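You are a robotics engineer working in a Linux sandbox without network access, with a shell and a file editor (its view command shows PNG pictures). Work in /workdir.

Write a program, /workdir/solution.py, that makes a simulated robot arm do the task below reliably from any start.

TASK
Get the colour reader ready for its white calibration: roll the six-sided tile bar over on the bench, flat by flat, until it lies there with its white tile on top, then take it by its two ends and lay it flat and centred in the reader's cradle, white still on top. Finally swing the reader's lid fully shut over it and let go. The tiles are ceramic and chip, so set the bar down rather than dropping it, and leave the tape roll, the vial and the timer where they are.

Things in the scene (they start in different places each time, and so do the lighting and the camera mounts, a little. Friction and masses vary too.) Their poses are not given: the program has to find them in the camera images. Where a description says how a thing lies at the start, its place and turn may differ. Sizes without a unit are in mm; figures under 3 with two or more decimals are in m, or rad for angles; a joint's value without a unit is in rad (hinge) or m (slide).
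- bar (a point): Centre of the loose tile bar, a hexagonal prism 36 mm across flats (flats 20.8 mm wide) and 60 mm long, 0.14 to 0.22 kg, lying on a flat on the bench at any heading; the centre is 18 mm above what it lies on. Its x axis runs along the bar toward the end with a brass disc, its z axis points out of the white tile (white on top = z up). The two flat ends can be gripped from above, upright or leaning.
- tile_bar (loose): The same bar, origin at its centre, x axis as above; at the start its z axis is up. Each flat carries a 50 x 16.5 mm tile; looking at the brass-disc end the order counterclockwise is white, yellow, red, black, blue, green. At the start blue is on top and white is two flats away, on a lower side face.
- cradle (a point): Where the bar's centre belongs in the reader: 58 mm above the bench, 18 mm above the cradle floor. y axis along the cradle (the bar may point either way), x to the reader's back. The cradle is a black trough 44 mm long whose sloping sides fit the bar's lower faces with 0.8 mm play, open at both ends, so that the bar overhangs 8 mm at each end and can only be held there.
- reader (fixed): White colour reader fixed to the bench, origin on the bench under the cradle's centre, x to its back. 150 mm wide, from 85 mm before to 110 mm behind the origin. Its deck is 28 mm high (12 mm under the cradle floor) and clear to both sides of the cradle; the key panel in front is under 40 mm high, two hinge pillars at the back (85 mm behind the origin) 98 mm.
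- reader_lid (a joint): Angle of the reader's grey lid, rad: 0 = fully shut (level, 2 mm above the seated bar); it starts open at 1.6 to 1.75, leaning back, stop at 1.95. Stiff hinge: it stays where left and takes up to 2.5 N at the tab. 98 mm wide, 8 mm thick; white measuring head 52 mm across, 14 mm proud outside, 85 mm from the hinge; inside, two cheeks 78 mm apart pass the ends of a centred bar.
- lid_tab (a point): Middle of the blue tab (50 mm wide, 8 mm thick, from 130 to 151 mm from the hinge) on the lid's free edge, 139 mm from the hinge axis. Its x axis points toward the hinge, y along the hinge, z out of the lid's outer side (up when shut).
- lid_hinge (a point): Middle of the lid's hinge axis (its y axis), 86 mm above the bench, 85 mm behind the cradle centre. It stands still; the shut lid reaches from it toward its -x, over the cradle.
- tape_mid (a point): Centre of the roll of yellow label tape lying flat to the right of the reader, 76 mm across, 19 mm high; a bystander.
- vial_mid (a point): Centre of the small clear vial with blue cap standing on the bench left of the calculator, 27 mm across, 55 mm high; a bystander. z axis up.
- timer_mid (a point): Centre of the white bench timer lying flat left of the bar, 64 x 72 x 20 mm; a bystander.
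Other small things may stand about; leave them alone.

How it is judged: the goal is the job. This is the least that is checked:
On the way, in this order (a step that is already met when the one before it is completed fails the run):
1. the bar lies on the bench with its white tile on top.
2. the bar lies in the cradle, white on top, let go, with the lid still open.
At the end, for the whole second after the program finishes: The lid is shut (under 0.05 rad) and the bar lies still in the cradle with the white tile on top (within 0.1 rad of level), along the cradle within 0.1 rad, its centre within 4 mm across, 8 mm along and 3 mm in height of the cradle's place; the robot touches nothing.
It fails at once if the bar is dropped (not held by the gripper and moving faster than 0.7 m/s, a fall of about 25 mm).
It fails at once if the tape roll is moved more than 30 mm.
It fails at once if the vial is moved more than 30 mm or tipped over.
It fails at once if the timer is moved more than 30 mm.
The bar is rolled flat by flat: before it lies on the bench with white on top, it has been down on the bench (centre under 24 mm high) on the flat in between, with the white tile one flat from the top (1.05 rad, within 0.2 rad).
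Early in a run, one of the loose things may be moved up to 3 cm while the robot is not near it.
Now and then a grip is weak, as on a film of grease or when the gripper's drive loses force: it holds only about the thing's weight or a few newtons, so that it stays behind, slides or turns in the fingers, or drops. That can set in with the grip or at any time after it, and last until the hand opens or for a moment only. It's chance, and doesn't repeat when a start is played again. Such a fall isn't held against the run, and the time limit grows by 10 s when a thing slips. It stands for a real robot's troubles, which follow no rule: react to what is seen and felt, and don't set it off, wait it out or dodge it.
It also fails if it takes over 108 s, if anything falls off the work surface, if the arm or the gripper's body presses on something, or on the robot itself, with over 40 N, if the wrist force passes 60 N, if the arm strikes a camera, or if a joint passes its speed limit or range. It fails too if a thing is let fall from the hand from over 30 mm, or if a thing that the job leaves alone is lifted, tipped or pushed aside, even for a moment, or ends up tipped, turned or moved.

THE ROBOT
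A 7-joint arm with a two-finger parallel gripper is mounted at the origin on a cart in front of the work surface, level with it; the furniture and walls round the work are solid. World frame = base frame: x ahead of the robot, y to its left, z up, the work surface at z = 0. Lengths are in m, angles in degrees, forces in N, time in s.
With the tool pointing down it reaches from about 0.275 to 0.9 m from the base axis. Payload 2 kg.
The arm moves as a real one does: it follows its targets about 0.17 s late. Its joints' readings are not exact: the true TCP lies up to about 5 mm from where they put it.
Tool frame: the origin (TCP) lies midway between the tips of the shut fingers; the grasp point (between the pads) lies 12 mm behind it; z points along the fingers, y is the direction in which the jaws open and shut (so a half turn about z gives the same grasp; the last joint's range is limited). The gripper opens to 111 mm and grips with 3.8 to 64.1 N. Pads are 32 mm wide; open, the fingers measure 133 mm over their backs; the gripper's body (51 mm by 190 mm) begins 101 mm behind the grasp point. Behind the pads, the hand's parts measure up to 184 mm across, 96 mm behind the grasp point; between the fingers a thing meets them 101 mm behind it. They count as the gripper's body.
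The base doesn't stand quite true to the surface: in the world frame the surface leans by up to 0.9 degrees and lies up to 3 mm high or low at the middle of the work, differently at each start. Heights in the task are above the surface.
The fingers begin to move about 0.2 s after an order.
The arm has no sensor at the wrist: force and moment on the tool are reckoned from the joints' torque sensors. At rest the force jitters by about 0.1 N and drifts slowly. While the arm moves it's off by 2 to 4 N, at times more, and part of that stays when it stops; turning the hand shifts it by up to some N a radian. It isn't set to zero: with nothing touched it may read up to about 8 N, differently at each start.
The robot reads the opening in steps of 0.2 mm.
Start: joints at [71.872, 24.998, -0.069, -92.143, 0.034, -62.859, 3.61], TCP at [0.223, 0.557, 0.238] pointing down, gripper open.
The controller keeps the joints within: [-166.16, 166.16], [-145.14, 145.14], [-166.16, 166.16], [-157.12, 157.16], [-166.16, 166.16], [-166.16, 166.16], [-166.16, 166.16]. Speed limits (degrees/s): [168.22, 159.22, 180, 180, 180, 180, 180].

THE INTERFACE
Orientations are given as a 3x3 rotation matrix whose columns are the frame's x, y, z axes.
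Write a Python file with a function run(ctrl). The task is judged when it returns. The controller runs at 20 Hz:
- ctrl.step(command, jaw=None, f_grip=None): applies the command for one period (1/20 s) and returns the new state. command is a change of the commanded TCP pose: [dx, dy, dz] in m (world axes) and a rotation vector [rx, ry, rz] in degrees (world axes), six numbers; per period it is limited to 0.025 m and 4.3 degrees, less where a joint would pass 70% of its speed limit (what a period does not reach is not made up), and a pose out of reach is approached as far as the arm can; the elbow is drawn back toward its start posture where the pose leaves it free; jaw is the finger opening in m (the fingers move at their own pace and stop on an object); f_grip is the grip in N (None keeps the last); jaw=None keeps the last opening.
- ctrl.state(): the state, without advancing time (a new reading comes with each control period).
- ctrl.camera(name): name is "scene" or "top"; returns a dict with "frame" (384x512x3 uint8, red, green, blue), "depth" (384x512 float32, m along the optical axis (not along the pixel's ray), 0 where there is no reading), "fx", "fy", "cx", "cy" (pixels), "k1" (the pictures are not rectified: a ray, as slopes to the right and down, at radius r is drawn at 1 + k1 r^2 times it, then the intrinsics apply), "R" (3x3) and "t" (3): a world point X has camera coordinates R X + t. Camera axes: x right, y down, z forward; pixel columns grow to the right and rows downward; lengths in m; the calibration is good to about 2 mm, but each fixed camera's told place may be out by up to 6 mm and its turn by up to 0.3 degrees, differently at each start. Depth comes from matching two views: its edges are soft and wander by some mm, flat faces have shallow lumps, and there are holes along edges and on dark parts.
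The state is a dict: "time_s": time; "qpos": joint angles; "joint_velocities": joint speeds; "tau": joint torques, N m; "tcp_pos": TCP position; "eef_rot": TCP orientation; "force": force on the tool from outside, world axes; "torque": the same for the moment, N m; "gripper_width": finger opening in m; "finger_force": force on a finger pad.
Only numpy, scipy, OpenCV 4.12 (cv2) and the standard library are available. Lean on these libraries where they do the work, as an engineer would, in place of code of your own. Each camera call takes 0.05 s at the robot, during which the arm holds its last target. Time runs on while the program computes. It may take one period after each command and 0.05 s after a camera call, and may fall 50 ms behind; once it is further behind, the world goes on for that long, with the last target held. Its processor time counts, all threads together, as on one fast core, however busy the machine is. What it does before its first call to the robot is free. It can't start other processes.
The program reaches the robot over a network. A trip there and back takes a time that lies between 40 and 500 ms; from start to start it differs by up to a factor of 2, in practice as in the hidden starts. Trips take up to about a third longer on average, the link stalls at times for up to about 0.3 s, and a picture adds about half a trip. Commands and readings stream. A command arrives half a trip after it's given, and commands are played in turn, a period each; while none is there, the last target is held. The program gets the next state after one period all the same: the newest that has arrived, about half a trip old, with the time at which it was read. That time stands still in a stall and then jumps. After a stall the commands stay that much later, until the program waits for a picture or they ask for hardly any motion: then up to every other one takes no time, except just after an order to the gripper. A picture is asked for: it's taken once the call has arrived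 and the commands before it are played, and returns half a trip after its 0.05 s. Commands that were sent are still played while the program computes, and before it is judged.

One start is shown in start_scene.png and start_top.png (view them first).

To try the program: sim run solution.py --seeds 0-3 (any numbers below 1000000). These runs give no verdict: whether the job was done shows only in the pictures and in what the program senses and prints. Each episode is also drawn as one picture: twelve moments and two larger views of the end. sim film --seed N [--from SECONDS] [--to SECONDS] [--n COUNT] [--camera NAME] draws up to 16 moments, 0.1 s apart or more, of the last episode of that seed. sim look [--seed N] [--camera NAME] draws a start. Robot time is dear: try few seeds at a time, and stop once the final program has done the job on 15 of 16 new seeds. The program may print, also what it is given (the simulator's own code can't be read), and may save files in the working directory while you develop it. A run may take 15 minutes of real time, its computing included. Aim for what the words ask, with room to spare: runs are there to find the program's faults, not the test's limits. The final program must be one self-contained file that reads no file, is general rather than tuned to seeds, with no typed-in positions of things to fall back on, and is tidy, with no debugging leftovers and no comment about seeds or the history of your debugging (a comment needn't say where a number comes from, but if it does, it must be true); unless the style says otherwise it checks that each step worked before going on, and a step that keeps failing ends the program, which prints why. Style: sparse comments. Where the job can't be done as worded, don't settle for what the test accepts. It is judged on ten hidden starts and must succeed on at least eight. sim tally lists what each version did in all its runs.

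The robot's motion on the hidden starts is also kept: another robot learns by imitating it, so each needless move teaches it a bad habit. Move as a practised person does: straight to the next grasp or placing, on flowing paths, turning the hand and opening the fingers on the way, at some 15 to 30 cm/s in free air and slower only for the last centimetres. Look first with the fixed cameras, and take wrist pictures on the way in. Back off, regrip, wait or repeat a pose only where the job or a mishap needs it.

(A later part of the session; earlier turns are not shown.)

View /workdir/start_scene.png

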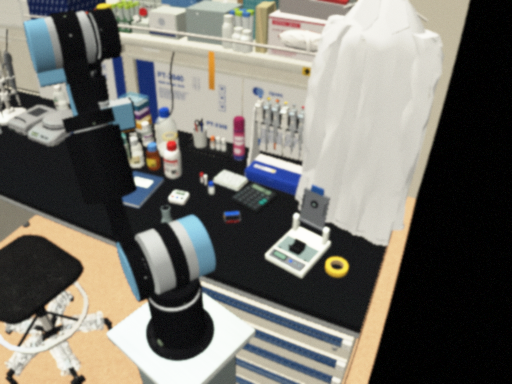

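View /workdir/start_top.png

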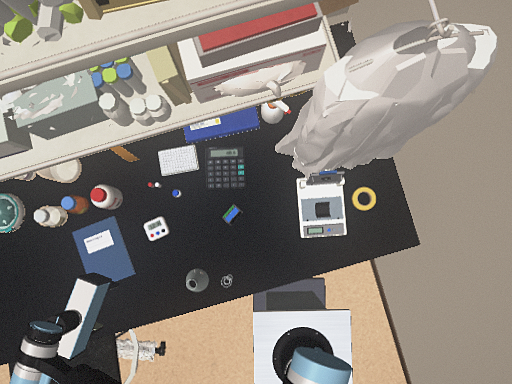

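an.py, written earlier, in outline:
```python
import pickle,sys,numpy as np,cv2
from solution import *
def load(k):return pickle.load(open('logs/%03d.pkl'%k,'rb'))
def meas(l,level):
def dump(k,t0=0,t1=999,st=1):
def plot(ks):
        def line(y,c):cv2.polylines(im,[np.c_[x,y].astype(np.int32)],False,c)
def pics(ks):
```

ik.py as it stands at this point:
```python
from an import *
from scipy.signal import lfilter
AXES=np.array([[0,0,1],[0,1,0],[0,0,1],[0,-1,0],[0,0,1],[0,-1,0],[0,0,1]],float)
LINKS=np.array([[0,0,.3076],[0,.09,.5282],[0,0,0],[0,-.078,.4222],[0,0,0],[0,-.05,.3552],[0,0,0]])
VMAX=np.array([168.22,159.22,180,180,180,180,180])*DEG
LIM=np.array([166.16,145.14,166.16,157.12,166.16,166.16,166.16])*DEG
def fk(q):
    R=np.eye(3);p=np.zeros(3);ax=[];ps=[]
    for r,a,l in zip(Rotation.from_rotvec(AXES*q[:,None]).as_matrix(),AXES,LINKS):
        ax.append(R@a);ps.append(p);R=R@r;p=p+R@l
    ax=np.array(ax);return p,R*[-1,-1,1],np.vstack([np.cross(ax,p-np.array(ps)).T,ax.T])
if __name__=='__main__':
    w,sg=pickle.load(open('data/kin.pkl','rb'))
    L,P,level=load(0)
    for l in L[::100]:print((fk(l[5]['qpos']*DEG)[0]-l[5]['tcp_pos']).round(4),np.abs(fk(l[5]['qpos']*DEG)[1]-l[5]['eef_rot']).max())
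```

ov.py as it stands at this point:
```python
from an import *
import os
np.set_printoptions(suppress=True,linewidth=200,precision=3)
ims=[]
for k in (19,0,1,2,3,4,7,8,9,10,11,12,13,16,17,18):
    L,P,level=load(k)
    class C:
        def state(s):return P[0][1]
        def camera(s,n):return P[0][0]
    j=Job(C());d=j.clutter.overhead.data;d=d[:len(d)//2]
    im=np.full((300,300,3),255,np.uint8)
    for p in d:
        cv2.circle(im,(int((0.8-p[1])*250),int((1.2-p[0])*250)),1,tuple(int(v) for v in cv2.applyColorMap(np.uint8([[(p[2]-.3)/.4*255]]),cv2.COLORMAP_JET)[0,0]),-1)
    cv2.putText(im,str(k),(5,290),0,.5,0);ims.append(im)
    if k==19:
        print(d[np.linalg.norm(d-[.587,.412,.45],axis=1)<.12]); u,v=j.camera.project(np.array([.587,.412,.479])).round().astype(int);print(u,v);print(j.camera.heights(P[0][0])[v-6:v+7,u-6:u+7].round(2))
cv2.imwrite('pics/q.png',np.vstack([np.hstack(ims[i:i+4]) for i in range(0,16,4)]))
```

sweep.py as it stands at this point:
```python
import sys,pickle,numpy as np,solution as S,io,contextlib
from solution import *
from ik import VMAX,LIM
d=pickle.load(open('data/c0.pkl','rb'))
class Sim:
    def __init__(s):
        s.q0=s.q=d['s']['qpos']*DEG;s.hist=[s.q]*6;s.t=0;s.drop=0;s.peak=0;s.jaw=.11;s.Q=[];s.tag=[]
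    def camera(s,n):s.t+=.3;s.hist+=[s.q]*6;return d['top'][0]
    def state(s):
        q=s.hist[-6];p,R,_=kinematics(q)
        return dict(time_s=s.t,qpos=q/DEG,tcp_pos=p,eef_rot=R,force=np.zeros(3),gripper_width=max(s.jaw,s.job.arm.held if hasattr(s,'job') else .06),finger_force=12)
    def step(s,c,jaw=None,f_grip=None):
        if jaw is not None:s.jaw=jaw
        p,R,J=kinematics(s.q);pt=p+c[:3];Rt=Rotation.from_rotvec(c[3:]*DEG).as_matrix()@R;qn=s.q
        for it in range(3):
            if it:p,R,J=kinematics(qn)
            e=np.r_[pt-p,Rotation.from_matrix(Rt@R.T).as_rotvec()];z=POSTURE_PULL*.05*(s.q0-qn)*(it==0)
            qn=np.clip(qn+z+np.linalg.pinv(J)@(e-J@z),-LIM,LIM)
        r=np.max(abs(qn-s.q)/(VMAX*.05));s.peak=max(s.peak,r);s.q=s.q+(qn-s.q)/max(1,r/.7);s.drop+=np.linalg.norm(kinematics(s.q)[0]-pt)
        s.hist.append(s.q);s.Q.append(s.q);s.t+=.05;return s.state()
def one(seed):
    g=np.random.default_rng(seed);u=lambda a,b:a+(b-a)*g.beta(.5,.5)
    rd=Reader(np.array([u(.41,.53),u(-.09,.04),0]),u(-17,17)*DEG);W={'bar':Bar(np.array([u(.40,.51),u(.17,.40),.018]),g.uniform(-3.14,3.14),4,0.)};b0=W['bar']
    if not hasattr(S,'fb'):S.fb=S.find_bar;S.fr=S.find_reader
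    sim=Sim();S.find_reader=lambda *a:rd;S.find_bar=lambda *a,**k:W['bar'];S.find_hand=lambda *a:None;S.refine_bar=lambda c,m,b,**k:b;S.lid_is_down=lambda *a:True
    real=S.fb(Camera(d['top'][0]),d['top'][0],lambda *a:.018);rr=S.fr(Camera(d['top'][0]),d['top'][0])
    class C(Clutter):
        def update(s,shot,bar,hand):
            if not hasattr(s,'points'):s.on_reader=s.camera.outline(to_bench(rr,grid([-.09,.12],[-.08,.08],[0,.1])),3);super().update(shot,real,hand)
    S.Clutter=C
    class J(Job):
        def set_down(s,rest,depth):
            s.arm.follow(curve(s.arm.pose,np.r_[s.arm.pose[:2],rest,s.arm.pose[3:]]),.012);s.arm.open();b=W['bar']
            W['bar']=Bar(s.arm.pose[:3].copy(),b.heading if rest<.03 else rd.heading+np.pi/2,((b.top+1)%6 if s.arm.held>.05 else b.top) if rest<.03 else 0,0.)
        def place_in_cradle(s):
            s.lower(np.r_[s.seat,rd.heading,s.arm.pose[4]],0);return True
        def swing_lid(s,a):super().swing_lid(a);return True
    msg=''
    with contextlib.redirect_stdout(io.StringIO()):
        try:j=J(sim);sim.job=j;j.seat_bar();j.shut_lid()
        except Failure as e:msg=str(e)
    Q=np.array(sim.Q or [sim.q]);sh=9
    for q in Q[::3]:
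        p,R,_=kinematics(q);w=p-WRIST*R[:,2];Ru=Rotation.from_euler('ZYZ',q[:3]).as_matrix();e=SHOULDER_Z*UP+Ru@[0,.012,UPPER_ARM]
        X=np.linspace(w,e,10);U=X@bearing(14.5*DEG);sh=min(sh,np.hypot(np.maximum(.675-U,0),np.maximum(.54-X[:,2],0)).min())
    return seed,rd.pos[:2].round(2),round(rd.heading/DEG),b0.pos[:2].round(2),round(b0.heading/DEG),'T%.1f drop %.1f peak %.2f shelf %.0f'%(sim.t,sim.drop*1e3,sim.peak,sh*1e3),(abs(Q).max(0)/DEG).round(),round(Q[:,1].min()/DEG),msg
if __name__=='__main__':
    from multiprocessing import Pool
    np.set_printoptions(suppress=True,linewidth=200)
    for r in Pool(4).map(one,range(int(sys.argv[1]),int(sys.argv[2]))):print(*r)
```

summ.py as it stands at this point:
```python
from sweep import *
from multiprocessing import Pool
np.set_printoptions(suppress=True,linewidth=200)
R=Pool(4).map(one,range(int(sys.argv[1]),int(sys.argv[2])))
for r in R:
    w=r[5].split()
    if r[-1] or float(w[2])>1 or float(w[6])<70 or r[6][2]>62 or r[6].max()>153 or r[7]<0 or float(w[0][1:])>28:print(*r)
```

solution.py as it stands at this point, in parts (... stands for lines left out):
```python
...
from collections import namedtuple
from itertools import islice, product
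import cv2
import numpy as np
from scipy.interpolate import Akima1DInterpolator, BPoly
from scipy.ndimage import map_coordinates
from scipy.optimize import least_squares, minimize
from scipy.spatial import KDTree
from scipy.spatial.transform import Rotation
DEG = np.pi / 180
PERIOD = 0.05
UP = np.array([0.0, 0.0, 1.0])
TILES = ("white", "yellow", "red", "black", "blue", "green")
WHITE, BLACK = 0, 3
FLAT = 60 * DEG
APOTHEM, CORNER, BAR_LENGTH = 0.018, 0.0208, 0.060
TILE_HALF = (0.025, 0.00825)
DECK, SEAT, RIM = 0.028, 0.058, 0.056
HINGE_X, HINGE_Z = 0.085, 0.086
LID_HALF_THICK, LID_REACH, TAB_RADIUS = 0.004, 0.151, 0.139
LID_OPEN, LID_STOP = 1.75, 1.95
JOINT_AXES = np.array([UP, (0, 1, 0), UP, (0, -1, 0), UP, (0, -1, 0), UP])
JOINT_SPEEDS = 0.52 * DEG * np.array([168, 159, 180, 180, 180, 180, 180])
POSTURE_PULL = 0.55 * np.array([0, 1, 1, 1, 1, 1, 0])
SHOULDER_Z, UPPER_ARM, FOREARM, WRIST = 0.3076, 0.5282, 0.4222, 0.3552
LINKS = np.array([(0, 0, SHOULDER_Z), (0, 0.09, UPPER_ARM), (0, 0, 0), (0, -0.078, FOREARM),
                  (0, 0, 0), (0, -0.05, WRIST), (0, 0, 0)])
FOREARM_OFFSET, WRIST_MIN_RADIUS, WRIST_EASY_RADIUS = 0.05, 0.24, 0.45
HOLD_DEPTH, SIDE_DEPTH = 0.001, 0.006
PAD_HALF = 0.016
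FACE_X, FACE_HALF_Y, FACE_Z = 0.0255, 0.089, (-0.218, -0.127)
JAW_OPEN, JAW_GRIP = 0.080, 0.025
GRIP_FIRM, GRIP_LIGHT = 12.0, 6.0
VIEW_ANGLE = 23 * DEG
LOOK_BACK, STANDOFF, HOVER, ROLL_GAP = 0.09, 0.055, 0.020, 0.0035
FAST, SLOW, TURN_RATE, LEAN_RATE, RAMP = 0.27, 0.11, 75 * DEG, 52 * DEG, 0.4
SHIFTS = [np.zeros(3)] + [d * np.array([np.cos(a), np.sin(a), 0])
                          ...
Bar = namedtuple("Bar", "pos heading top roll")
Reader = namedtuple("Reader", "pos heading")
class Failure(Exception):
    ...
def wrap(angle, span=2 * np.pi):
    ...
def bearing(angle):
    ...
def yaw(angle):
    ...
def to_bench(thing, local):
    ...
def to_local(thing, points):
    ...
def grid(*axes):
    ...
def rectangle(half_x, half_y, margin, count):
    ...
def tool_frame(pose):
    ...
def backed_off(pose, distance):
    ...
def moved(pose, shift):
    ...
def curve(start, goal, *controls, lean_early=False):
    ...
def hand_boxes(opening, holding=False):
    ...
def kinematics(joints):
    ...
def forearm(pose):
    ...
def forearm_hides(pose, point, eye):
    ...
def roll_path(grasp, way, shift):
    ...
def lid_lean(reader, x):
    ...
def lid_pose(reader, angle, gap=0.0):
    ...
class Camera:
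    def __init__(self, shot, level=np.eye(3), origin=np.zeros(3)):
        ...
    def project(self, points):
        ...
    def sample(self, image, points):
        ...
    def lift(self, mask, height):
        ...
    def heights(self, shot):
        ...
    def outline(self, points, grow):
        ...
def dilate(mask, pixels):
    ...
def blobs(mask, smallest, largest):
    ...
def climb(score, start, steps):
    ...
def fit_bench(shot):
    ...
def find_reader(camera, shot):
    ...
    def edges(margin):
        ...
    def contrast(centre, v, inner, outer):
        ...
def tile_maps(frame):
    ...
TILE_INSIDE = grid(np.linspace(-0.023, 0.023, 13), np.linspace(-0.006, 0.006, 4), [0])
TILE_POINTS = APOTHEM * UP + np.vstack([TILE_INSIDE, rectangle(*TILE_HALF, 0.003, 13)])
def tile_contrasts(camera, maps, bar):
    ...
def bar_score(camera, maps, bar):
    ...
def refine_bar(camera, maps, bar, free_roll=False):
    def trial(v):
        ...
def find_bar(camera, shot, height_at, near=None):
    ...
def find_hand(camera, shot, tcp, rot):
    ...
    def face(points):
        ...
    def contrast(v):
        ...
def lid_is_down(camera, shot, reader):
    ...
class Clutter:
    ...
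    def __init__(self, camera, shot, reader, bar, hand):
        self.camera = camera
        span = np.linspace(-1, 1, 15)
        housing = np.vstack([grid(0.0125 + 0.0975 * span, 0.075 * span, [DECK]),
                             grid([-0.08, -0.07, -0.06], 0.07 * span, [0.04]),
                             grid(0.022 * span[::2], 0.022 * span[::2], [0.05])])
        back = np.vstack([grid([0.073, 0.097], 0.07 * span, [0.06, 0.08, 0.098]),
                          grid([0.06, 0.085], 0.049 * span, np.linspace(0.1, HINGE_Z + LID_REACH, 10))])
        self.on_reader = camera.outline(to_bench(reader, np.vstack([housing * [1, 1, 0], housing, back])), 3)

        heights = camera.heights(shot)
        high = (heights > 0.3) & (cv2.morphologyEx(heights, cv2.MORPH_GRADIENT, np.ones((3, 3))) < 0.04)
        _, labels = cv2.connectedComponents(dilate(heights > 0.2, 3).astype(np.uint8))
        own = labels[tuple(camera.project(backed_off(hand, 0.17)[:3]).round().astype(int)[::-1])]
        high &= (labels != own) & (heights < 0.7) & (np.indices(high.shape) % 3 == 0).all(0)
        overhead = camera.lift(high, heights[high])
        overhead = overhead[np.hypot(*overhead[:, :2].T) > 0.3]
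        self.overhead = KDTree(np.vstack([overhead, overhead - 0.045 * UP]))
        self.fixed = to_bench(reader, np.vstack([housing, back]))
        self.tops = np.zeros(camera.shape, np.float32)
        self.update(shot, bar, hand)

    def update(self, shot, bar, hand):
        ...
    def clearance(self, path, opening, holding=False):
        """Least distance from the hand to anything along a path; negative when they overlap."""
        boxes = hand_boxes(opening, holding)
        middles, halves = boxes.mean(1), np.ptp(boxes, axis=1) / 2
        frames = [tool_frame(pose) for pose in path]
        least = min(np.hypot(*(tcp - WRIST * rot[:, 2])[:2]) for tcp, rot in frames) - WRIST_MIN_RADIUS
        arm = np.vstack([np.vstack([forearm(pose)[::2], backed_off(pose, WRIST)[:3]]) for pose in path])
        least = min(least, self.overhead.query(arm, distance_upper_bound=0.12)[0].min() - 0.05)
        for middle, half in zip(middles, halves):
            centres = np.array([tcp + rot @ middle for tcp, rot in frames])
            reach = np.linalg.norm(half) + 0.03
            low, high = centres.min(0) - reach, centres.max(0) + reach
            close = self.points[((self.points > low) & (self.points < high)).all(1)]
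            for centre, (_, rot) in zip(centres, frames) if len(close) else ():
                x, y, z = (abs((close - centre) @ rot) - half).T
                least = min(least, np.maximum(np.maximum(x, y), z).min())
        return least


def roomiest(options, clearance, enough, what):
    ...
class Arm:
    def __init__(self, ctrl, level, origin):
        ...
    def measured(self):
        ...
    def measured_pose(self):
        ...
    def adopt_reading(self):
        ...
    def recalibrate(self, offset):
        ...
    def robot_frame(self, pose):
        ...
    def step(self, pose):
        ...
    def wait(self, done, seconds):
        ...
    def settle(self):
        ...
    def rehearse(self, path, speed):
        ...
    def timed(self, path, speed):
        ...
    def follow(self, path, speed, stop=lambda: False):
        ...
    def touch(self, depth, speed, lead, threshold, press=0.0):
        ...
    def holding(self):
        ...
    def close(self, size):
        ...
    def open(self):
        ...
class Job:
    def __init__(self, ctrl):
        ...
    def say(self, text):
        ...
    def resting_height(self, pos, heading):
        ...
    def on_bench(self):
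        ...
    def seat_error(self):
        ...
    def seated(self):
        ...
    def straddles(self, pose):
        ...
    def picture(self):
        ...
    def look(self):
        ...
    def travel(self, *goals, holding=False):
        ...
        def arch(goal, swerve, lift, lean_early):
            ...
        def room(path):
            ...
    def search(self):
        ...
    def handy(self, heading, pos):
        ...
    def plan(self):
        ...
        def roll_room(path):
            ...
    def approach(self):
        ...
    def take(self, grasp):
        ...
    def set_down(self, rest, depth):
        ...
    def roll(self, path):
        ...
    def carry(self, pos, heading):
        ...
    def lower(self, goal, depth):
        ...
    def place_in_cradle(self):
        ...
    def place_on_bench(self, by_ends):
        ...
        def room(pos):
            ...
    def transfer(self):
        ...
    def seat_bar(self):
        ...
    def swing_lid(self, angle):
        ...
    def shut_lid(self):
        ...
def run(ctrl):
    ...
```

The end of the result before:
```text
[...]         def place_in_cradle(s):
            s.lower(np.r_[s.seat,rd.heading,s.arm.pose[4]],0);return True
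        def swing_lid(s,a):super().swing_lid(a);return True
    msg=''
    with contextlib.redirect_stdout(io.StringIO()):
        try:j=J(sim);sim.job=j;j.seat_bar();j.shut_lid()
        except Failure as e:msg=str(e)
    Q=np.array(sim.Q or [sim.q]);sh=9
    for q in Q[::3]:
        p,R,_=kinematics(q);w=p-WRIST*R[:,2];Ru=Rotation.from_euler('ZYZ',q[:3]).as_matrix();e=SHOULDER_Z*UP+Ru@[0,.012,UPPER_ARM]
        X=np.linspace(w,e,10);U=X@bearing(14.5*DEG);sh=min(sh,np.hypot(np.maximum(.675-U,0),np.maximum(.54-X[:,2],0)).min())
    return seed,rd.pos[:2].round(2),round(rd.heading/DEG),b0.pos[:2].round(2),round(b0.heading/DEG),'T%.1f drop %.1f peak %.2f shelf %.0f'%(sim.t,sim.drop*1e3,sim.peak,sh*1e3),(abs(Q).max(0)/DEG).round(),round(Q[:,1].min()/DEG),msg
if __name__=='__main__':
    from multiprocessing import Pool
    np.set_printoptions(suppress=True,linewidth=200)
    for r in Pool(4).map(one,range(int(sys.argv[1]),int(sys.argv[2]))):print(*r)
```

```bash
cd /workdir && cp solution.py v14.py && cat > strip.py <<'E'
from an import *
import os
np.set_printoptions(suppress=True,linewidth=200,precision=3)
def chain(q):
    rot,pos,out=np.eye(3),np.zeros(3),[]
    for t,l in zip(Rotation.from_rotvec(JOINT_AXES*q[:,None]).as_matrix(),LINKS):
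        rot=rot@t;out.append((pos,rot));pos=pos+rot@l
    return out,pos
ST=np.c_[np.full(14,.587),np.full(14,.412),np.linspace(.44,.57,14)]
def armpts(q):
    c,tcp=chain(q);w,r=c[4];t=c[6][0]-c[6][1]@[0,0,WRIST]
    return np.vstack([np.linspace(w-r@[0,0,FOREARM],w,30),np.linspace(w,t,5),np.linspace(t,tcp,15)])
def gap(q):return np.linalg.norm(armpts(q)[:,None]-ST,axis=2).min()
if __name__=='__main__':
  for k in range(len(os.listdir('logs'))):
    L,P,level=load(k);g=[gap(l[5]['qpos']*DEG) for l in L];i=np.argmin(g);print(k,'%.3f'%g[i],L[i][5]['time_s'],L[i][0],L[i][5]['force']-L[0][5]['force'])
  L,P,level=load(19);c,s,_=P[1];cam=Camera(c);im=cv2.resize(c['frame'][...,::-1],None,fx=4,fy=4,interpolation=cv2.INTER_CUBIC)
  for p in np.vstack([armpts(s['qpos']*DEG),ST]):cv2.circle(im,tuple((cam.project(p)*4+1.5).astype(int)),2,(0,0,255),-1)
  for p in forearm(np.array([0.498,0.373,0.096,0.635,0.524])):cv2.circle(im,tuple((cam.project(p)*4+1.5).astype(int)),2,(0,255,0),-1)
  print('px per cm at z .45',cam.focal[0]/(cam.eye[2]-.45)*.04,cam.eye)
  cv2.imwrite('pics/q.png',(im[400:1400,200:1200].astype(float)**.6*255**.4).astype(np.uint8))
E
python3 strip.py
```

View /workdir/pics/q.png

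```text
0 0.012 3.5833 follow<take [ 2.578 -2.351 -2.327]
1 0.140 4.8667 follow<roll [ 1.354  0.645 -1.726]
2 0.085 11.6667 touch<set_down [ 0.85   0.098 -1.437]
3 0.126 14.0833 follow<take [2.864 3.179 1.079]
4 0.177 9.1583 follow<take [-0.643 -2.681 -1.752]
5 0.177 9.225 follow<take [-0.733 -2.54  -1.157]
6 0.139 4.9167 follow<roll [ 1.14   0.762 -1.275]
7 0.059 11.2917 wait<open [-1.084 -2.314 -0.948]
8 0.075 2.0667 follow<travel [ 0.033  0.238 -0.232]
9 0.086 12.9833 touch<set_down [ 0.396  2.658 -0.273]
10 0.216 10.7333 follow<roll [ 0.088 -2.558 -0.275]
11 0.111 22.2083 follow<roll [-1.185  0.426 -2.242]
12 0.064 2.5167 follow<travel [-0.934  0.263  0.926]
13 0.115 11.925 follow<roll [ 0.098  0.949 -0.308]
14 0.115 12.0333 follow<roll [0.223 1.478 0.376]
15 0.105 34.5333 follow<travel [ 0.618  0.05  -0.286]
16 0.237 21.6167 follow<take [0.528 0.32  0.551]
17 0.172 4.7917 settle<search [-1.178 -0.548 -1.511]
18 0.146 17.7583 follow<roll [-1.999  0.598 -1.504]
19 0.064 2.425 settle<approach [ 0.861 -1.073 -1.677]
px per cm at z .45 17.912350211017877 [0.437 0.134 1.456]
```

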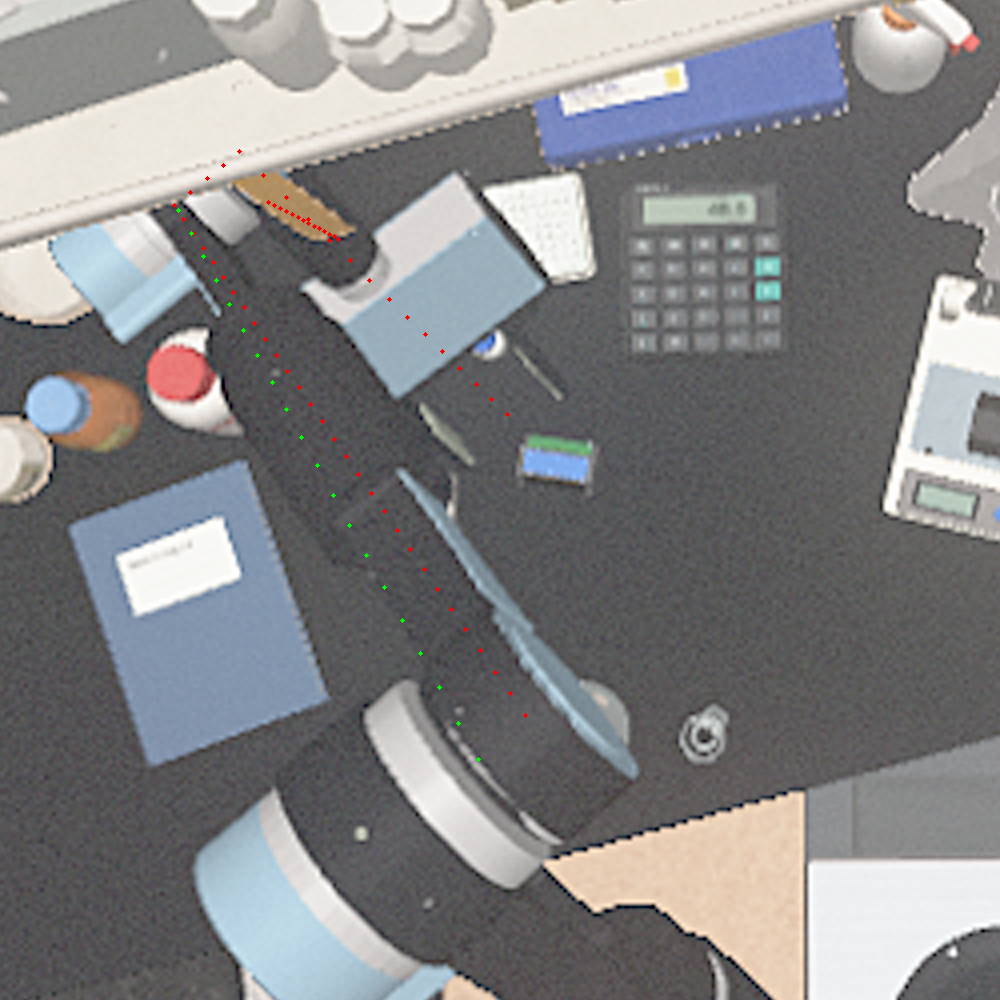

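```bash
cd /workdir && python3 - <<'E'
s=open('sweep.py').read()
s=s.replace("from ik import VMAX,LIM","from ik import VMAX,LIM\nfrom strip import gap")
s=s.replace("round(Q[:,1].min()/DEG),msg","round(Q[:,1].min()/DEG),(round(min(G:=[gap(q) for q in Q[::2]])*1e3),int(np.argmin(G))/10),msg")
open('sweep.py','w').write(s)
s=open('summ.py').read()
s+="""
print('mean T',np.mean([float(r[5].split()[0][1:]) for r in R]));n=[r for r in R if r[8][0]<45];print('near strip',len(n))
if len(sys.argv)>3:
    for r in n:print(r[0],r[3],r[4],r[8])
"""
open('summ.py','w').write(s)
E
OMP_NUM_THREADS=1 python3 summ.py 0 200 v
```

```text
0 [0.51 0.02] -3 [0.51 0.4 ] 83 T25.0 drop 0.0 peak 0.52 shelf 64 [ 85.  62.  35. 136.  19. 100.  77.] 11 (8, 2.5) 
6 [ 0.5  -0.03] 10 [0.51 0.17] -177 T31.6 drop 0.0 peak 0.52 shelf 169 [ 72.  48.  43. 135.  48.  63. 116.] 14 (150, 8.0) 
12 [ 0.42 -0.02] 7 [0.51 0.17] -141 T0.3 drop 0.0 peak 0.00 shelf 320 [72. 25.  0. 92.  0. 63.  4.] 25 (392, 0.0) no room to roll the bar
26 [ 0.51 -0.09] 6 [0.5  0.38] 2 T32.9 drop 0.0 peak 0.52 shelf 125 [ 72.  57.  44. 135.  33.  71.  82.] 12 (92, 2.2) 
37 [ 0.47 -0.09] -6 [0.51 0.34] 125 T24.9 drop 0.0 peak 0.52 shelf 67 [ 72.  58.  31. 140.  22.  93.  13.] 11 (40, 2.6) 
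43 [ 0.53 -0.09] 13 [0.5  0.28] 164 T25.2 drop 0.0 peak 0.51 shelf 111 [ 72.  52.  65. 138.  36.  65.  87.] 13 (64, 2.1) 
49 [ 0.44 -0.05] 17 [0.5  0.22] 156 T25.3 drop 0.0 peak 0.52 shelf 109 [ 72.  50.  66. 147.  38.  64.  74.] 11 (83, 2.1) 
65 [0.41 0.  ] 16 [0.51 0.4 ] 160 T31.8 drop 0.0 peak 0.52 shelf 89 [ 72.  59.  42. 144.  38.  89.  65.] 8 (22, 7.4) 
68 [ 0.44 -0.02] -15 [0.5  0.18] 161 T25.7 drop 0.0 peak 0.52 shelf 122 [ 72.  50.  68. 143.  48.  63.  94.] 13 (115, 2.2) 
71 [ 0.43 -0.01] 15 [0.5 0.4] 111 T24.8 drop 0.0 peak 0.52 shelf 60 [ 72.  60.  23. 146.  13.  98.  29.] 6 (37, 2.5) 
72 [0.53 0.01] 12 [0.51 0.19] 147 T24.9 drop 0.0 peak 0.52 shelf 103 [ 72.  51.  64. 147.  30.  66.  69.] 13 (97, 2.1) 
74 [ 0.47 -0.02] -17 [0.51 0.18] -144 T32.1 drop 0.0 peak 0.51 shelf 166 [ 83.  56.  47. 139.  28.  63. 109.] 10 (179, 1.7) 
80 [ 0.53 -0.09] 13 [0.51 0.37] 39 T33.0 drop 0.0 peak 0.52 shelf 124 [ 76.  52.  35. 129.  43.  63. 115.] 14 (92, 2.2) 
82 [0.45 0.04] 6 [0.51 0.18] 93 T30.5 drop 0.0 peak 0.52 shelf 74 [ 72.  54.  23. 142.  17.  86.  73.] 10 (69, 7.6) 
89 [0.45 0.04] 8 [0.5  0.39] 89 T24.8 drop 0.0 peak 0.52 shelf 64 [ 83.  60.  34. 142.  16.  98.  65.] 8 (11, 2.6) 
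90 [ 0.44 -0.01] 16 [0.51 0.18] 3 T52.4 drop 0.0 peak 0.19 shelf 148 [ 72.  39.  15. 110.  11.  63.  25.] 24 (163, 7.2) the bar keeps missing its place
101 [ 0.49 -0.08] 12 [0.5 0.4] 142 T31.8 drop 0.0 peak 0.50 shelf 81 [ 72.  60.  25. 137.  19.  93.  75.] 11 (20, 7.7) 
106 [ 0.53 -0.08] 16 [0.48 0.39] 49 T25.8 drop 0.0 peak 0.51 shelf 67 [ 86.  62.  39. 141.  52.  83. 117.] 7 (11, 2.6) 
109 [0.51 0.03] -14 [0.5 0.4] -19 T32.8 drop 0.0 peak 0.52 shelf 124 [ 79.  60.  44. 131.  33.  83.  63.] 16 (89, 2.4) 
121 [ 0.51 -0.04] 2 [0.51 0.37] 40 T31.6 drop 0.0 peak 0.51 shelf 117 [ 80.  57.  30. 138.  49.  63. 124.] 7 (77, 7.1) 
123 [ 0.53 -0.01] -15 [0.5  0.36] 117 T24.6 drop 0.0 peak 0.52 shelf 64 [ 77.  58.  42. 131.  25.  95.  29.] 16 (29, 2.5) 
126 [ 0.41 -0.09] 3 [0.5 0.4] -142 T32.6 drop 0.0 peak 0.53 shelf 121 [ 72.  51.  32. 144.  44.  63. 120.] 10 (85, 2.2) 
127 [ 0.42 -0.08] -9 [0.51 0.39] 161 T32.0 drop 0.0 peak 0.52 shelf 93 [ 72.  58.  37. 145.  30.  93.  62.] 8 (78, 7.0) 
131 [0.47 0.03] -17 [0.51 0.4 ] 158 T31.8 drop 0.0 peak 0.52 shelf 89 [ 79.  58.  45. 134.  34.  94.  65.] 15 (78, 7.1) 
147 [0.48 0.02] -16 [0.51 0.39] -178 T31.7 drop 0.0 peak 0.51 shelf 121 [ 74.  53.  46. 133.  46.  80.  93.] 17 (86, 2.2) 
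160 [ 0.47 -0.06] 9 [0.51 0.29] -26 T32.7 drop 0.0 peak 0.52 shelf 144 [ 72.  57.  51. 140.  23.  78.  58.] 11 (84, 14.7) 
161 [ 0.45 -0.03] 14 [0.5  0.27] 164 T25.2 drop 0.0 peak 0.53 shelf 111 [ 72.  52.  66. 140.  37.  65.  86.] 12 (67, 2.1) 
169 [ 0.44 -0.05] 0 [0.51 0.38] 7 T33.0 drop 0.0 peak 0.52 shelf 122 [ 72.  55.  43. 143.  33.  68.  94.] 10 (89, 2.2) 
173 [ 0.41 -0.06] -9 [0.5 0.4] -21 T33.4 drop 0.0 peak 0.52 shelf 122 [ 76.  59.  39. 146.  26.  82.  65.] 7 (88, 2.4) 
178 [ 0.53 -0.09] -11 [0.42 0.18] -33 T27.4 drop 0.0 peak 0.53 shelf 182 [ 72.  57.  52. 146. 104.  65. 157.] 11 (128, 10.4) 
mean T 25.936
near strip 25
0 [0.51 0.4 ] 83 (8, 2.5)
10 [0.49 0.25] 118 (33, 1.6)
17 [0.44 0.4 ] -89 (44, 8.5)
19 [0.41 0.24] 77 (38, 1.6)
37 [0.51 0.34] 125 (40, 2.6)
46 [0.44 0.24] 137 (23, 1.6)
56 [0.49 0.17] 136 (33, 1.8)
65 [0.51 0.4 ] 160 (22, 7.4)
71 [0.5 0.4] 111 (37, 2.5)
77 [0.51 0.21] 93 (26, 1.7)
78 [0.45 0.38] 77 (23, 2.6)
81 [0.51 0.21] 95 (20, 1.8)
89 [0.5  0.39] 89 (11, 2.6)
101 [0.5 0.4] 142 (20, 7.7)
106 [0.48 0.39] 49 (11, 2.6)
117 [0.48 0.19] 130 (36, 1.8)
123 [0.5  0.36] 117 (29, 2.5)
152 [0.49 0.22] 143 (37, 2.0)
165 [0.47 0.38] 70 (9, 2.5)
167 [0.42 0.38] 75 (38, 2.5)
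175 [0.5  0.26] 77 (24, 2.6)
181 [0.46 0.22] 131 (24, 1.7)
182 [0.49 0.19] 98 (39, 1.7)
193 [0.46 0.25] 140 (21, 1.6)
196 [0.4  0.28] 108 (31, 1.5)
```

```bash
cd /workdir && python3 - <<'E'
s=open('solution.py').read()
old=s[s.index("        high = (heights > 0.3) & (cv2.morph"):s.index("        self.fixed = to_bench")]
new='''        steps = cv2.dilate(heights, None) - cv2.erode(np.where(heights > 0, heights, 1), None)
        _, labels = cv2.connectedComponents(dilate(heights > 0.2, 3).astype(np.uint8))
        own = labels[tuple(camera.project(backed_off(hand, 0.17)[:3]).round().astype(int)[::-1])]
        high = (abs(heights - 0.55) < 0.15) & (steps < 0.04) & (labels != own)
        high &= (np.indices(high.shape) % 2 == 0).all(0)
        broad = cv2.blur((heights > 0.3).astype(np.float32), (31, 31)) > 0.3

        def tree(mask):
            points = camera.lift(mask, heights[mask])
            points = points[np.hypot(*points[:, :2].T) > 0.3]
            return KDTree(np.vstack([points, points - 0.045 * UP]))

        self.overhead, self.dangling = tree(high & broad), tree(high & ~broad)
'''
s=s.replace(old,new)
s=s.replace('''        for middle, half in zip(middles, halves):
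''','''        # Tape hanging from the shelf is avoided where that is possible, but never bars the way.
        least = min(least, max(self.dangling.query(arm, distance_upper_bound=0.12)[0].min() - 0.035, 0.011))
        for middle, half in zip(middles, halves):
''')
open('solution.py','w').write(s)
E
cat > ov.py <<'E'
from an import *
np.set_printoptions(suppress=True,linewidth=200,precision=3)
ims=[]
for k in (19,0,1,2,3,4,7,8,9,10,11,12,13,16,17,18):
    L,P,level=load(k)
    class C:
        def state(s):return P[0][1]
        def camera(s,n):return P[0][0]
    j=Job(C());im=np.full((200,350,3),255,np.uint8);n=bearing(14.5*DEG);t=bearing(104.5*DEG)
    for tr,c in ((j.clutter.overhead,(255,0,0)),(j.clutter.dangling,(0,0,255))):
        d=tr.data;d=d[:len(d)//2]
        for p in d[d@n<.72]:cv2.circle(im,(int((0.7-p@t)*350),int((.75-p[2])*450)),1,c,-1)
    cv2.putText(im,str(k),(5,190),0,.5,0);ims.append(im)
cv2.imwrite('pics/q.png',np.vstack([np.hstack(ims[i:i+4]) for i in range(0,16,4)]))
E
python3 ov.py; OMP_NUM_THREADS=1 python3 summ.py 0 200 v | grep -v " T[23]"
```

View /workdir/pics/q.png

```text
12 [ 0.42 -0.02] 7 [0.51 0.17] -141 T0.3 drop 0.0 peak 0.00 shelf 320 [72. 25.  0. 92.  0. 63.  4.] 25 (392, 0.0) no room to roll the bar
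90 [ 0.44 -0.01] 16 [0.51 0.18] 3 T52.4 drop 0.0 peak 0.19 shelf 148 [ 72.  39.  15. 110.  11.  63.  25.] 24 (163, 7.2) the bar keeps missing its place
mean T 25.9345
near strip 21
0 [0.51 0.4 ] 83 (8, 2.5)
10 [0.49 0.25] 118 (38, 2.7)
17 [0.44 0.4 ] -89 (44, 8.5)
19 [0.41 0.24] 77 (44, 1.6)
37 [0.51 0.34] 125 (40, 2.6)
56 [0.49 0.17] 136 (44, 1.8)
65 [0.51 0.4 ] 160 (7, 7.3)
71 [0.5 0.4] 111 (37, 2.5)
77 [0.51 0.21] 93 (22, 1.7)
78 [0.45 0.38] 77 (23, 2.6)
81 [0.51 0.21] 95 (43, 1.7)
89 [0.5  0.39] 89 (11, 2.6)
101 [0.5 0.4] 142 (6, 7.7)
106 [0.48 0.39] 49 (11, 2.6)
117 [0.48 0.19] 130 (43, 1.9)
123 [0.5  0.36] 117 (29, 2.5)
137 [0.48 0.17] 119 (44, 1.8)
165 [0.47 0.38] 70 (9, 2.5)
167 [0.42 0.38] 75 (38, 2.5)
175 [0.5  0.26] 77 (24, 2.6)
199 [0.46 0.18] 120 (43, 1.8)
```

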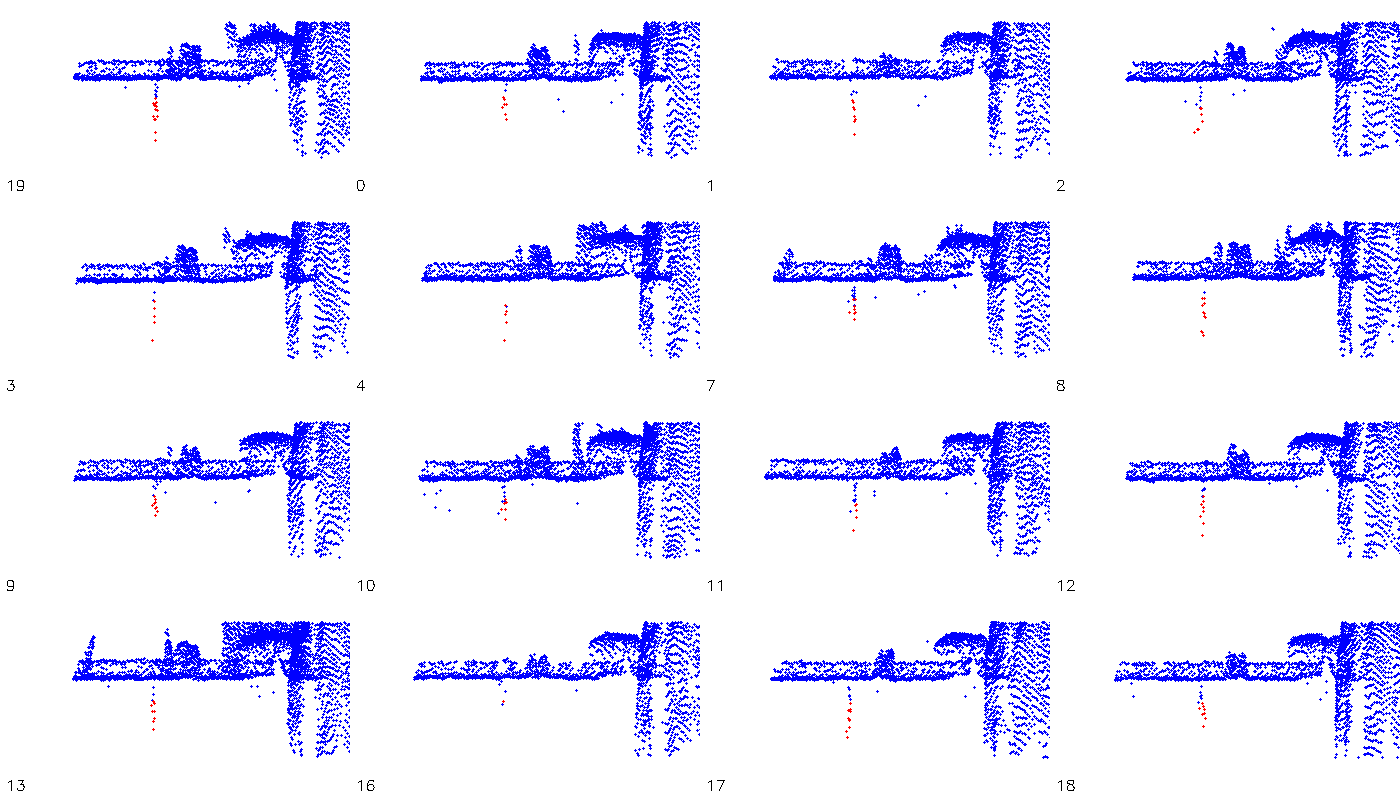

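```bash
cd /workdir && python3 - <<'E'
s=open('solution.py').read()
old=s[s.index("        steps = cv2.dilate(heights, None)"):s.index("        self.fixed = to_bench")]
new='''        _, labels = cv2.connectedComponents(dilate(heights > 0.2, 3).astype(np.uint8))
        own = labels[tuple(camera.project(backed_off(hand, 0.17)[:3]).round().astype(int)[::-1])]
        high = (heights > 0.4) & (heights < 0.7) & (labels != own) & (np.indices(camera.shape) % 2 == 0).all(0)
        smooth = cv2.morphologyEx(heights, cv2.MORPH_GRADIENT, None) < 0.04
        broad = cv2.morphologyEx(cv2.medianBlur(heights, 5), cv2.MORPH_OPEN, np.ones((11, 11))) > 0.3

        def tree(mask):
            points = camera.lift(mask, heights[mask])
            points = points[np.hypot(*points[:, :2].T) > 0.3]
            return KDTree(np.vstack([points, points - 0.045 * UP]))

        self.overhead, self.dangling = tree(high & broad & smooth), tree(high & ~dilate(broad, 8))
'''
s=s.replace(old,new)
open('solution.py','w').write(s)
E
python3 ov.py; OMP_NUM_THREADS=1 python3 summ.py 0 200 v | awk '!/ T[23]/ || /shelf [1-6][0-9] /'
```

View /workdir/pics/q.png

```text
0 [0.51 0.02] -3 [0.51 0.4 ] 83 T25.0 drop 0.0 peak 0.52 shelf 64 [ 85.  62.  35. 136.  19. 100.  77.] 11 (8, 2.5) 
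12 [ 0.42 -0.02] 7 [0.51 0.17] -141 T0.3 drop 0.0 peak 0.00 shelf 320 [72. 25.  0. 92.  0. 63.  4.] 25 (392, 0.0) no room to roll the bar
37 [ 0.47 -0.09] -6 [0.51 0.34] 125 T24.9 drop 0.0 peak 0.52 shelf 67 [ 72.  58.  31. 140.  22.  93.  13.] 11 (40, 2.6) 
71 [ 0.43 -0.01] 15 [0.5 0.4] 111 T24.8 drop 0.0 peak 0.52 shelf 68 [ 72.  60.  23. 146.  13.  98.  29.] 6 (37, 2.5) 
89 [0.45 0.04] 8 [0.5  0.39] 89 T24.8 drop 0.0 peak 0.52 shelf 64 [ 83.  60.  34. 142.  16.  98.  65.] 8 (11, 2.6) 
90 [ 0.44 -0.01] 16 [0.51 0.18] 3 T52.4 drop 0.0 peak 0.19 shelf 148 [ 72.  39.  15. 110.  11.  63.  25.] 24 (163, 7.2) the bar keeps missing its place
101 [ 0.49 -0.08] 12 [0.5 0.4] 142 T32.0 drop 0.0 peak 0.50 shelf 60 [ 72.  60.  25. 137.  20.  98.  75.] 11 (7, 7.7) 
106 [ 0.53 -0.08] 16 [0.48 0.39] 49 T25.8 drop 0.0 peak 0.51 shelf 67 [ 86.  62.  39. 141.  52.  83. 117.] 7 (11, 2.6) 
123 [ 0.53 -0.01] -15 [0.5  0.36] 117 T24.6 drop 0.0 peak 0.52 shelf 64 [ 77.  58.  42. 131.  25.  95.  29.] 16 (29, 2.5) 
mean T 25.9345
near strip 17
0 [0.51 0.4 ] 83 (8, 2.5)
10 [0.49 0.25] 118 (38, 2.7)
17 [0.44 0.4 ] -89 (44, 8.5)
19 [0.41 0.24] 77 (44, 1.6)
37 [0.51 0.34] 125 (40, 2.6)
56 [0.49 0.17] 136 (44, 1.8)
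65 [0.51 0.4 ] 160 (7, 7.3)
71 [0.5 0.4] 111 (37, 2.5)
78 [0.45 0.38] 77 (23, 2.6)
89 [0.5  0.39] 89 (11, 2.6)
101 [0.5 0.4] 142 (7, 7.7)
106 [0.48 0.39] 49 (11, 2.6)
117 [0.48 0.19] 130 (43, 1.9)
123 [0.5  0.36] 117 (29, 2.5)
165 [0.47 0.38] 70 (9, 2.5)
167 [0.42 0.38] 75 (38, 2.5)
175 [0.5  0.26] 77 (24, 2.6)
```

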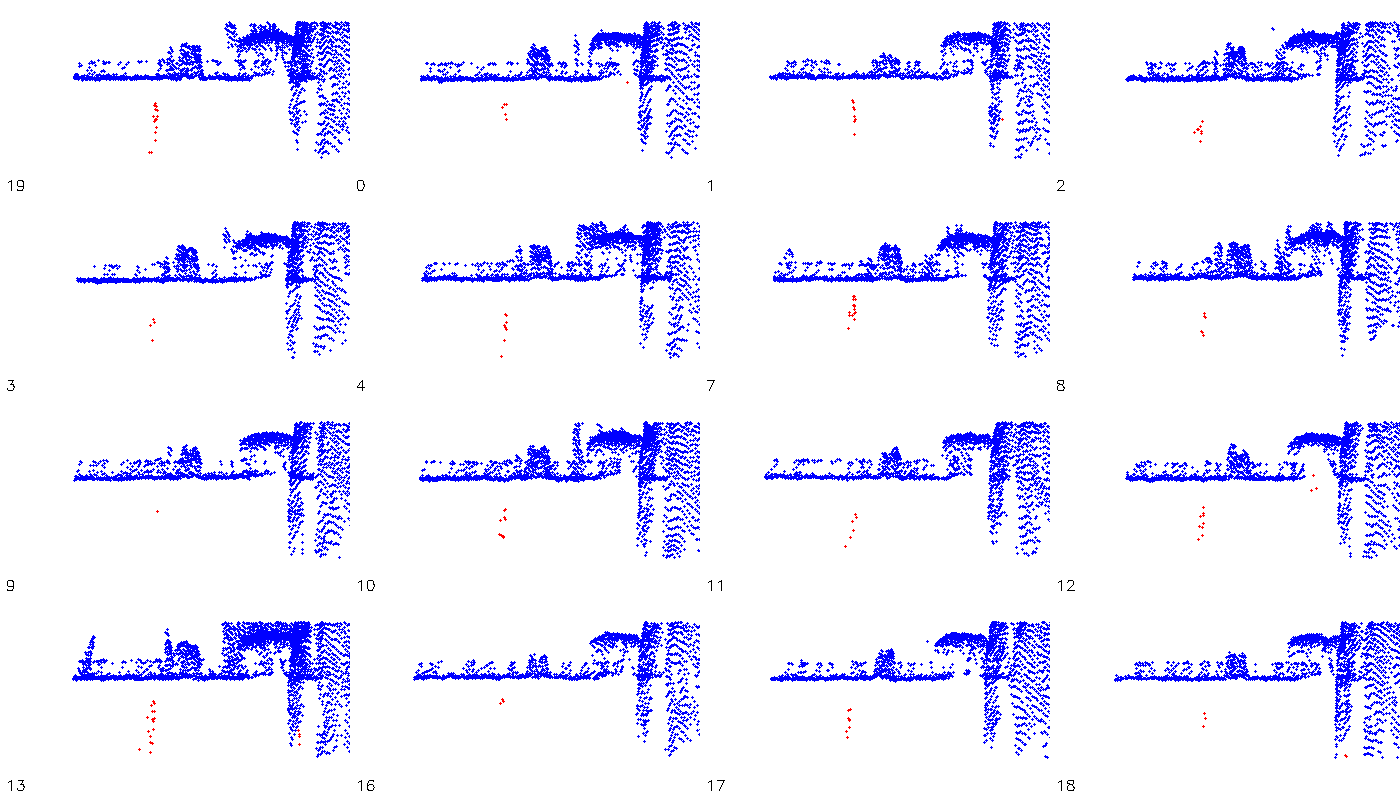

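```bash
cd /workdir && python3 -c "
from scipy.spatial import KDTree;import numpy as np
print(KDTree(np.zeros((0,3))).query(np.ones((2,3)),distance_upper_bound=.1))"
python3 - <<'E'
s=open('sweep.py').read()
s=s.replace("def one(seed):\n","""from an import load
SH=[load(k)[1][0][0] for k in (19,0,1,2,3,4,7,8,9,10,11,12,13,16,17,18)]
def one(seed):
    d['top']=[SH[seed%len(SH)]]
""")
s=s.replace("    class C(Clutter):","    rd=rr;a=g.uniform(0,6.3);W['bar']=b0=Bar(real.pos+g.choice([0,.015,.03])*bearing(a),b0.heading,4,0.)\n    class C(Clutter):")
s=s.replace("S.fb(Camera(d['top'][0]),","S.fb(cam,").replace("S.fr(Camera(d['top'][0]),","S.fr(cam,").replace("    real=","    lv,mid=fit_bench(d['top'][0]);cam=Camera(d['top'][0],lv,mid-lv@(mid*[1,1,0]))\n    real=")
open('sweep2.py','w').write(s)
open('summ2.py','w').write(open('summ.py').read().replace('from sweep ','from sweep2 '))
E
OMP_NUM_THREADS=1 python3 summ2.py 0 320 v
```

```text
(array([inf, inf]), array([0, 0]))
2 [ 0.48 -0.01] -12 [0.49 0.35] 22 T32.9 drop 0.0 peak 0.52 shelf 142 [ 72.  53.  42. 137.  47.  63. 108.] 15 (119, 2.2) 
14 [ 0.43 -0.05] 11 [0.45 0.17] -36 T26.9 drop 0.0 peak 0.54 shelf 163 [ 72.  58.  49. 145. 105.  67. 155.] 8 (111, 10.5) 
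15 [0.49 0.01] 0 [0.52 0.21] 12 T33.2 drop 0.0 peak 0.52 shelf 141 [ 72.  56.  30. 136.  42.  63. 108.] 15 (144, 15.1) 
46 [ 0.43 -0.05] 11 [0.44 0.17] 137 T24.5 drop 0.0 peak 0.52 shelf 118 [ 72.  47.  39. 155.  21.  75.  41.] 7 (64, 1.9) 
81 [ 0.5  -0.03] -14 [0.48 0.39] 95 T24.9 drop 0.0 peak 0.52 shelf 66 [ 84.  58.  39. 136.  12.  95.  57.] 12 (16, 2.5) 
91 [ 0.47 -0.03] -10 [0.43 0.2 ] 139 T24.7 drop 0.0 peak 0.52 shelf 138 [ 71.  48.  41. 154.  41.  72.  43.] 14 (69, 2.0) 
114 [ 0.48 -0.01] -12 [0.5  0.33] -122 T31.9 drop 0.0 peak 0.51 shelf 130 [ 90.  57.  47. 139.  22.  63.  92.] 10 (121, 2.3) 
157 [ 0.45 -0.01] -6 [0.44 0.22] -33 T26.8 drop 0.0 peak 0.55 shelf 169 [ 72.  58.  47. 142. 107.  69. 154.] 12 (109, 10.0) 
175 [0.49 0.01] 0 [0.5  0.19] 77 T24.7 drop 0.0 peak 0.52 shelf 67 [ 72.  51.  34. 138.  17.  84.  53.] 10 (39, 1.7) 
191 [0.49 0.01] 0 [0.52 0.22] 38 T31.8 drop 0.0 peak 0.52 shelf 132 [ 82.  63.  40. 138.  41.  63. 117.] 8 (155, 7.8) 
mean T 25.509375
near strip 23
0 [0.47 0.35] 83 (16, 2.4)
4 [0.47 0.31] 74 (15, 2.5)
13 [0.41 0.24] 114 (41, 1.7)
17 [0.48 0.39] -89 (44, 4.4)
33 [0.48 0.39] -93 (43, 4.4)
56 [0.49 0.24] 136 (34, 1.7)
72 [0.48 0.24] 147 (36, 1.7)
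81 [0.48 0.39] 95 (16, 2.5)
82 [0.47 0.33] 93 (22, 2.5)
113 [0.48 0.39] -77 (39, 8.7)
145 [0.48 0.39] -78 (36, 4.6)
152 [0.48 0.24] 143 (24, 1.6)
165 [0.45 0.29] 70 (34, 2.5)
167 [0.42 0.37] 75 (41, 2.5)
175 [0.5  0.19] 77 (39, 1.7)
182 [0.46 0.28] 98 (43, 2.7)
203 [0.45 0.18] 85 (44, 1.8)
205 [0.47 0.21] 144 (29, 1.7)
238 [0.45 0.2 ] 102 (36, 1.6)
241 [0.47 0.38] -89 (44, 8.5)
244 [0.45 0.33] 91 (30, 2.5)
253 [0.44 0.24] 124 (27, 1.6)
305 [0.49 0.39] -83 (38, 4.5)
```

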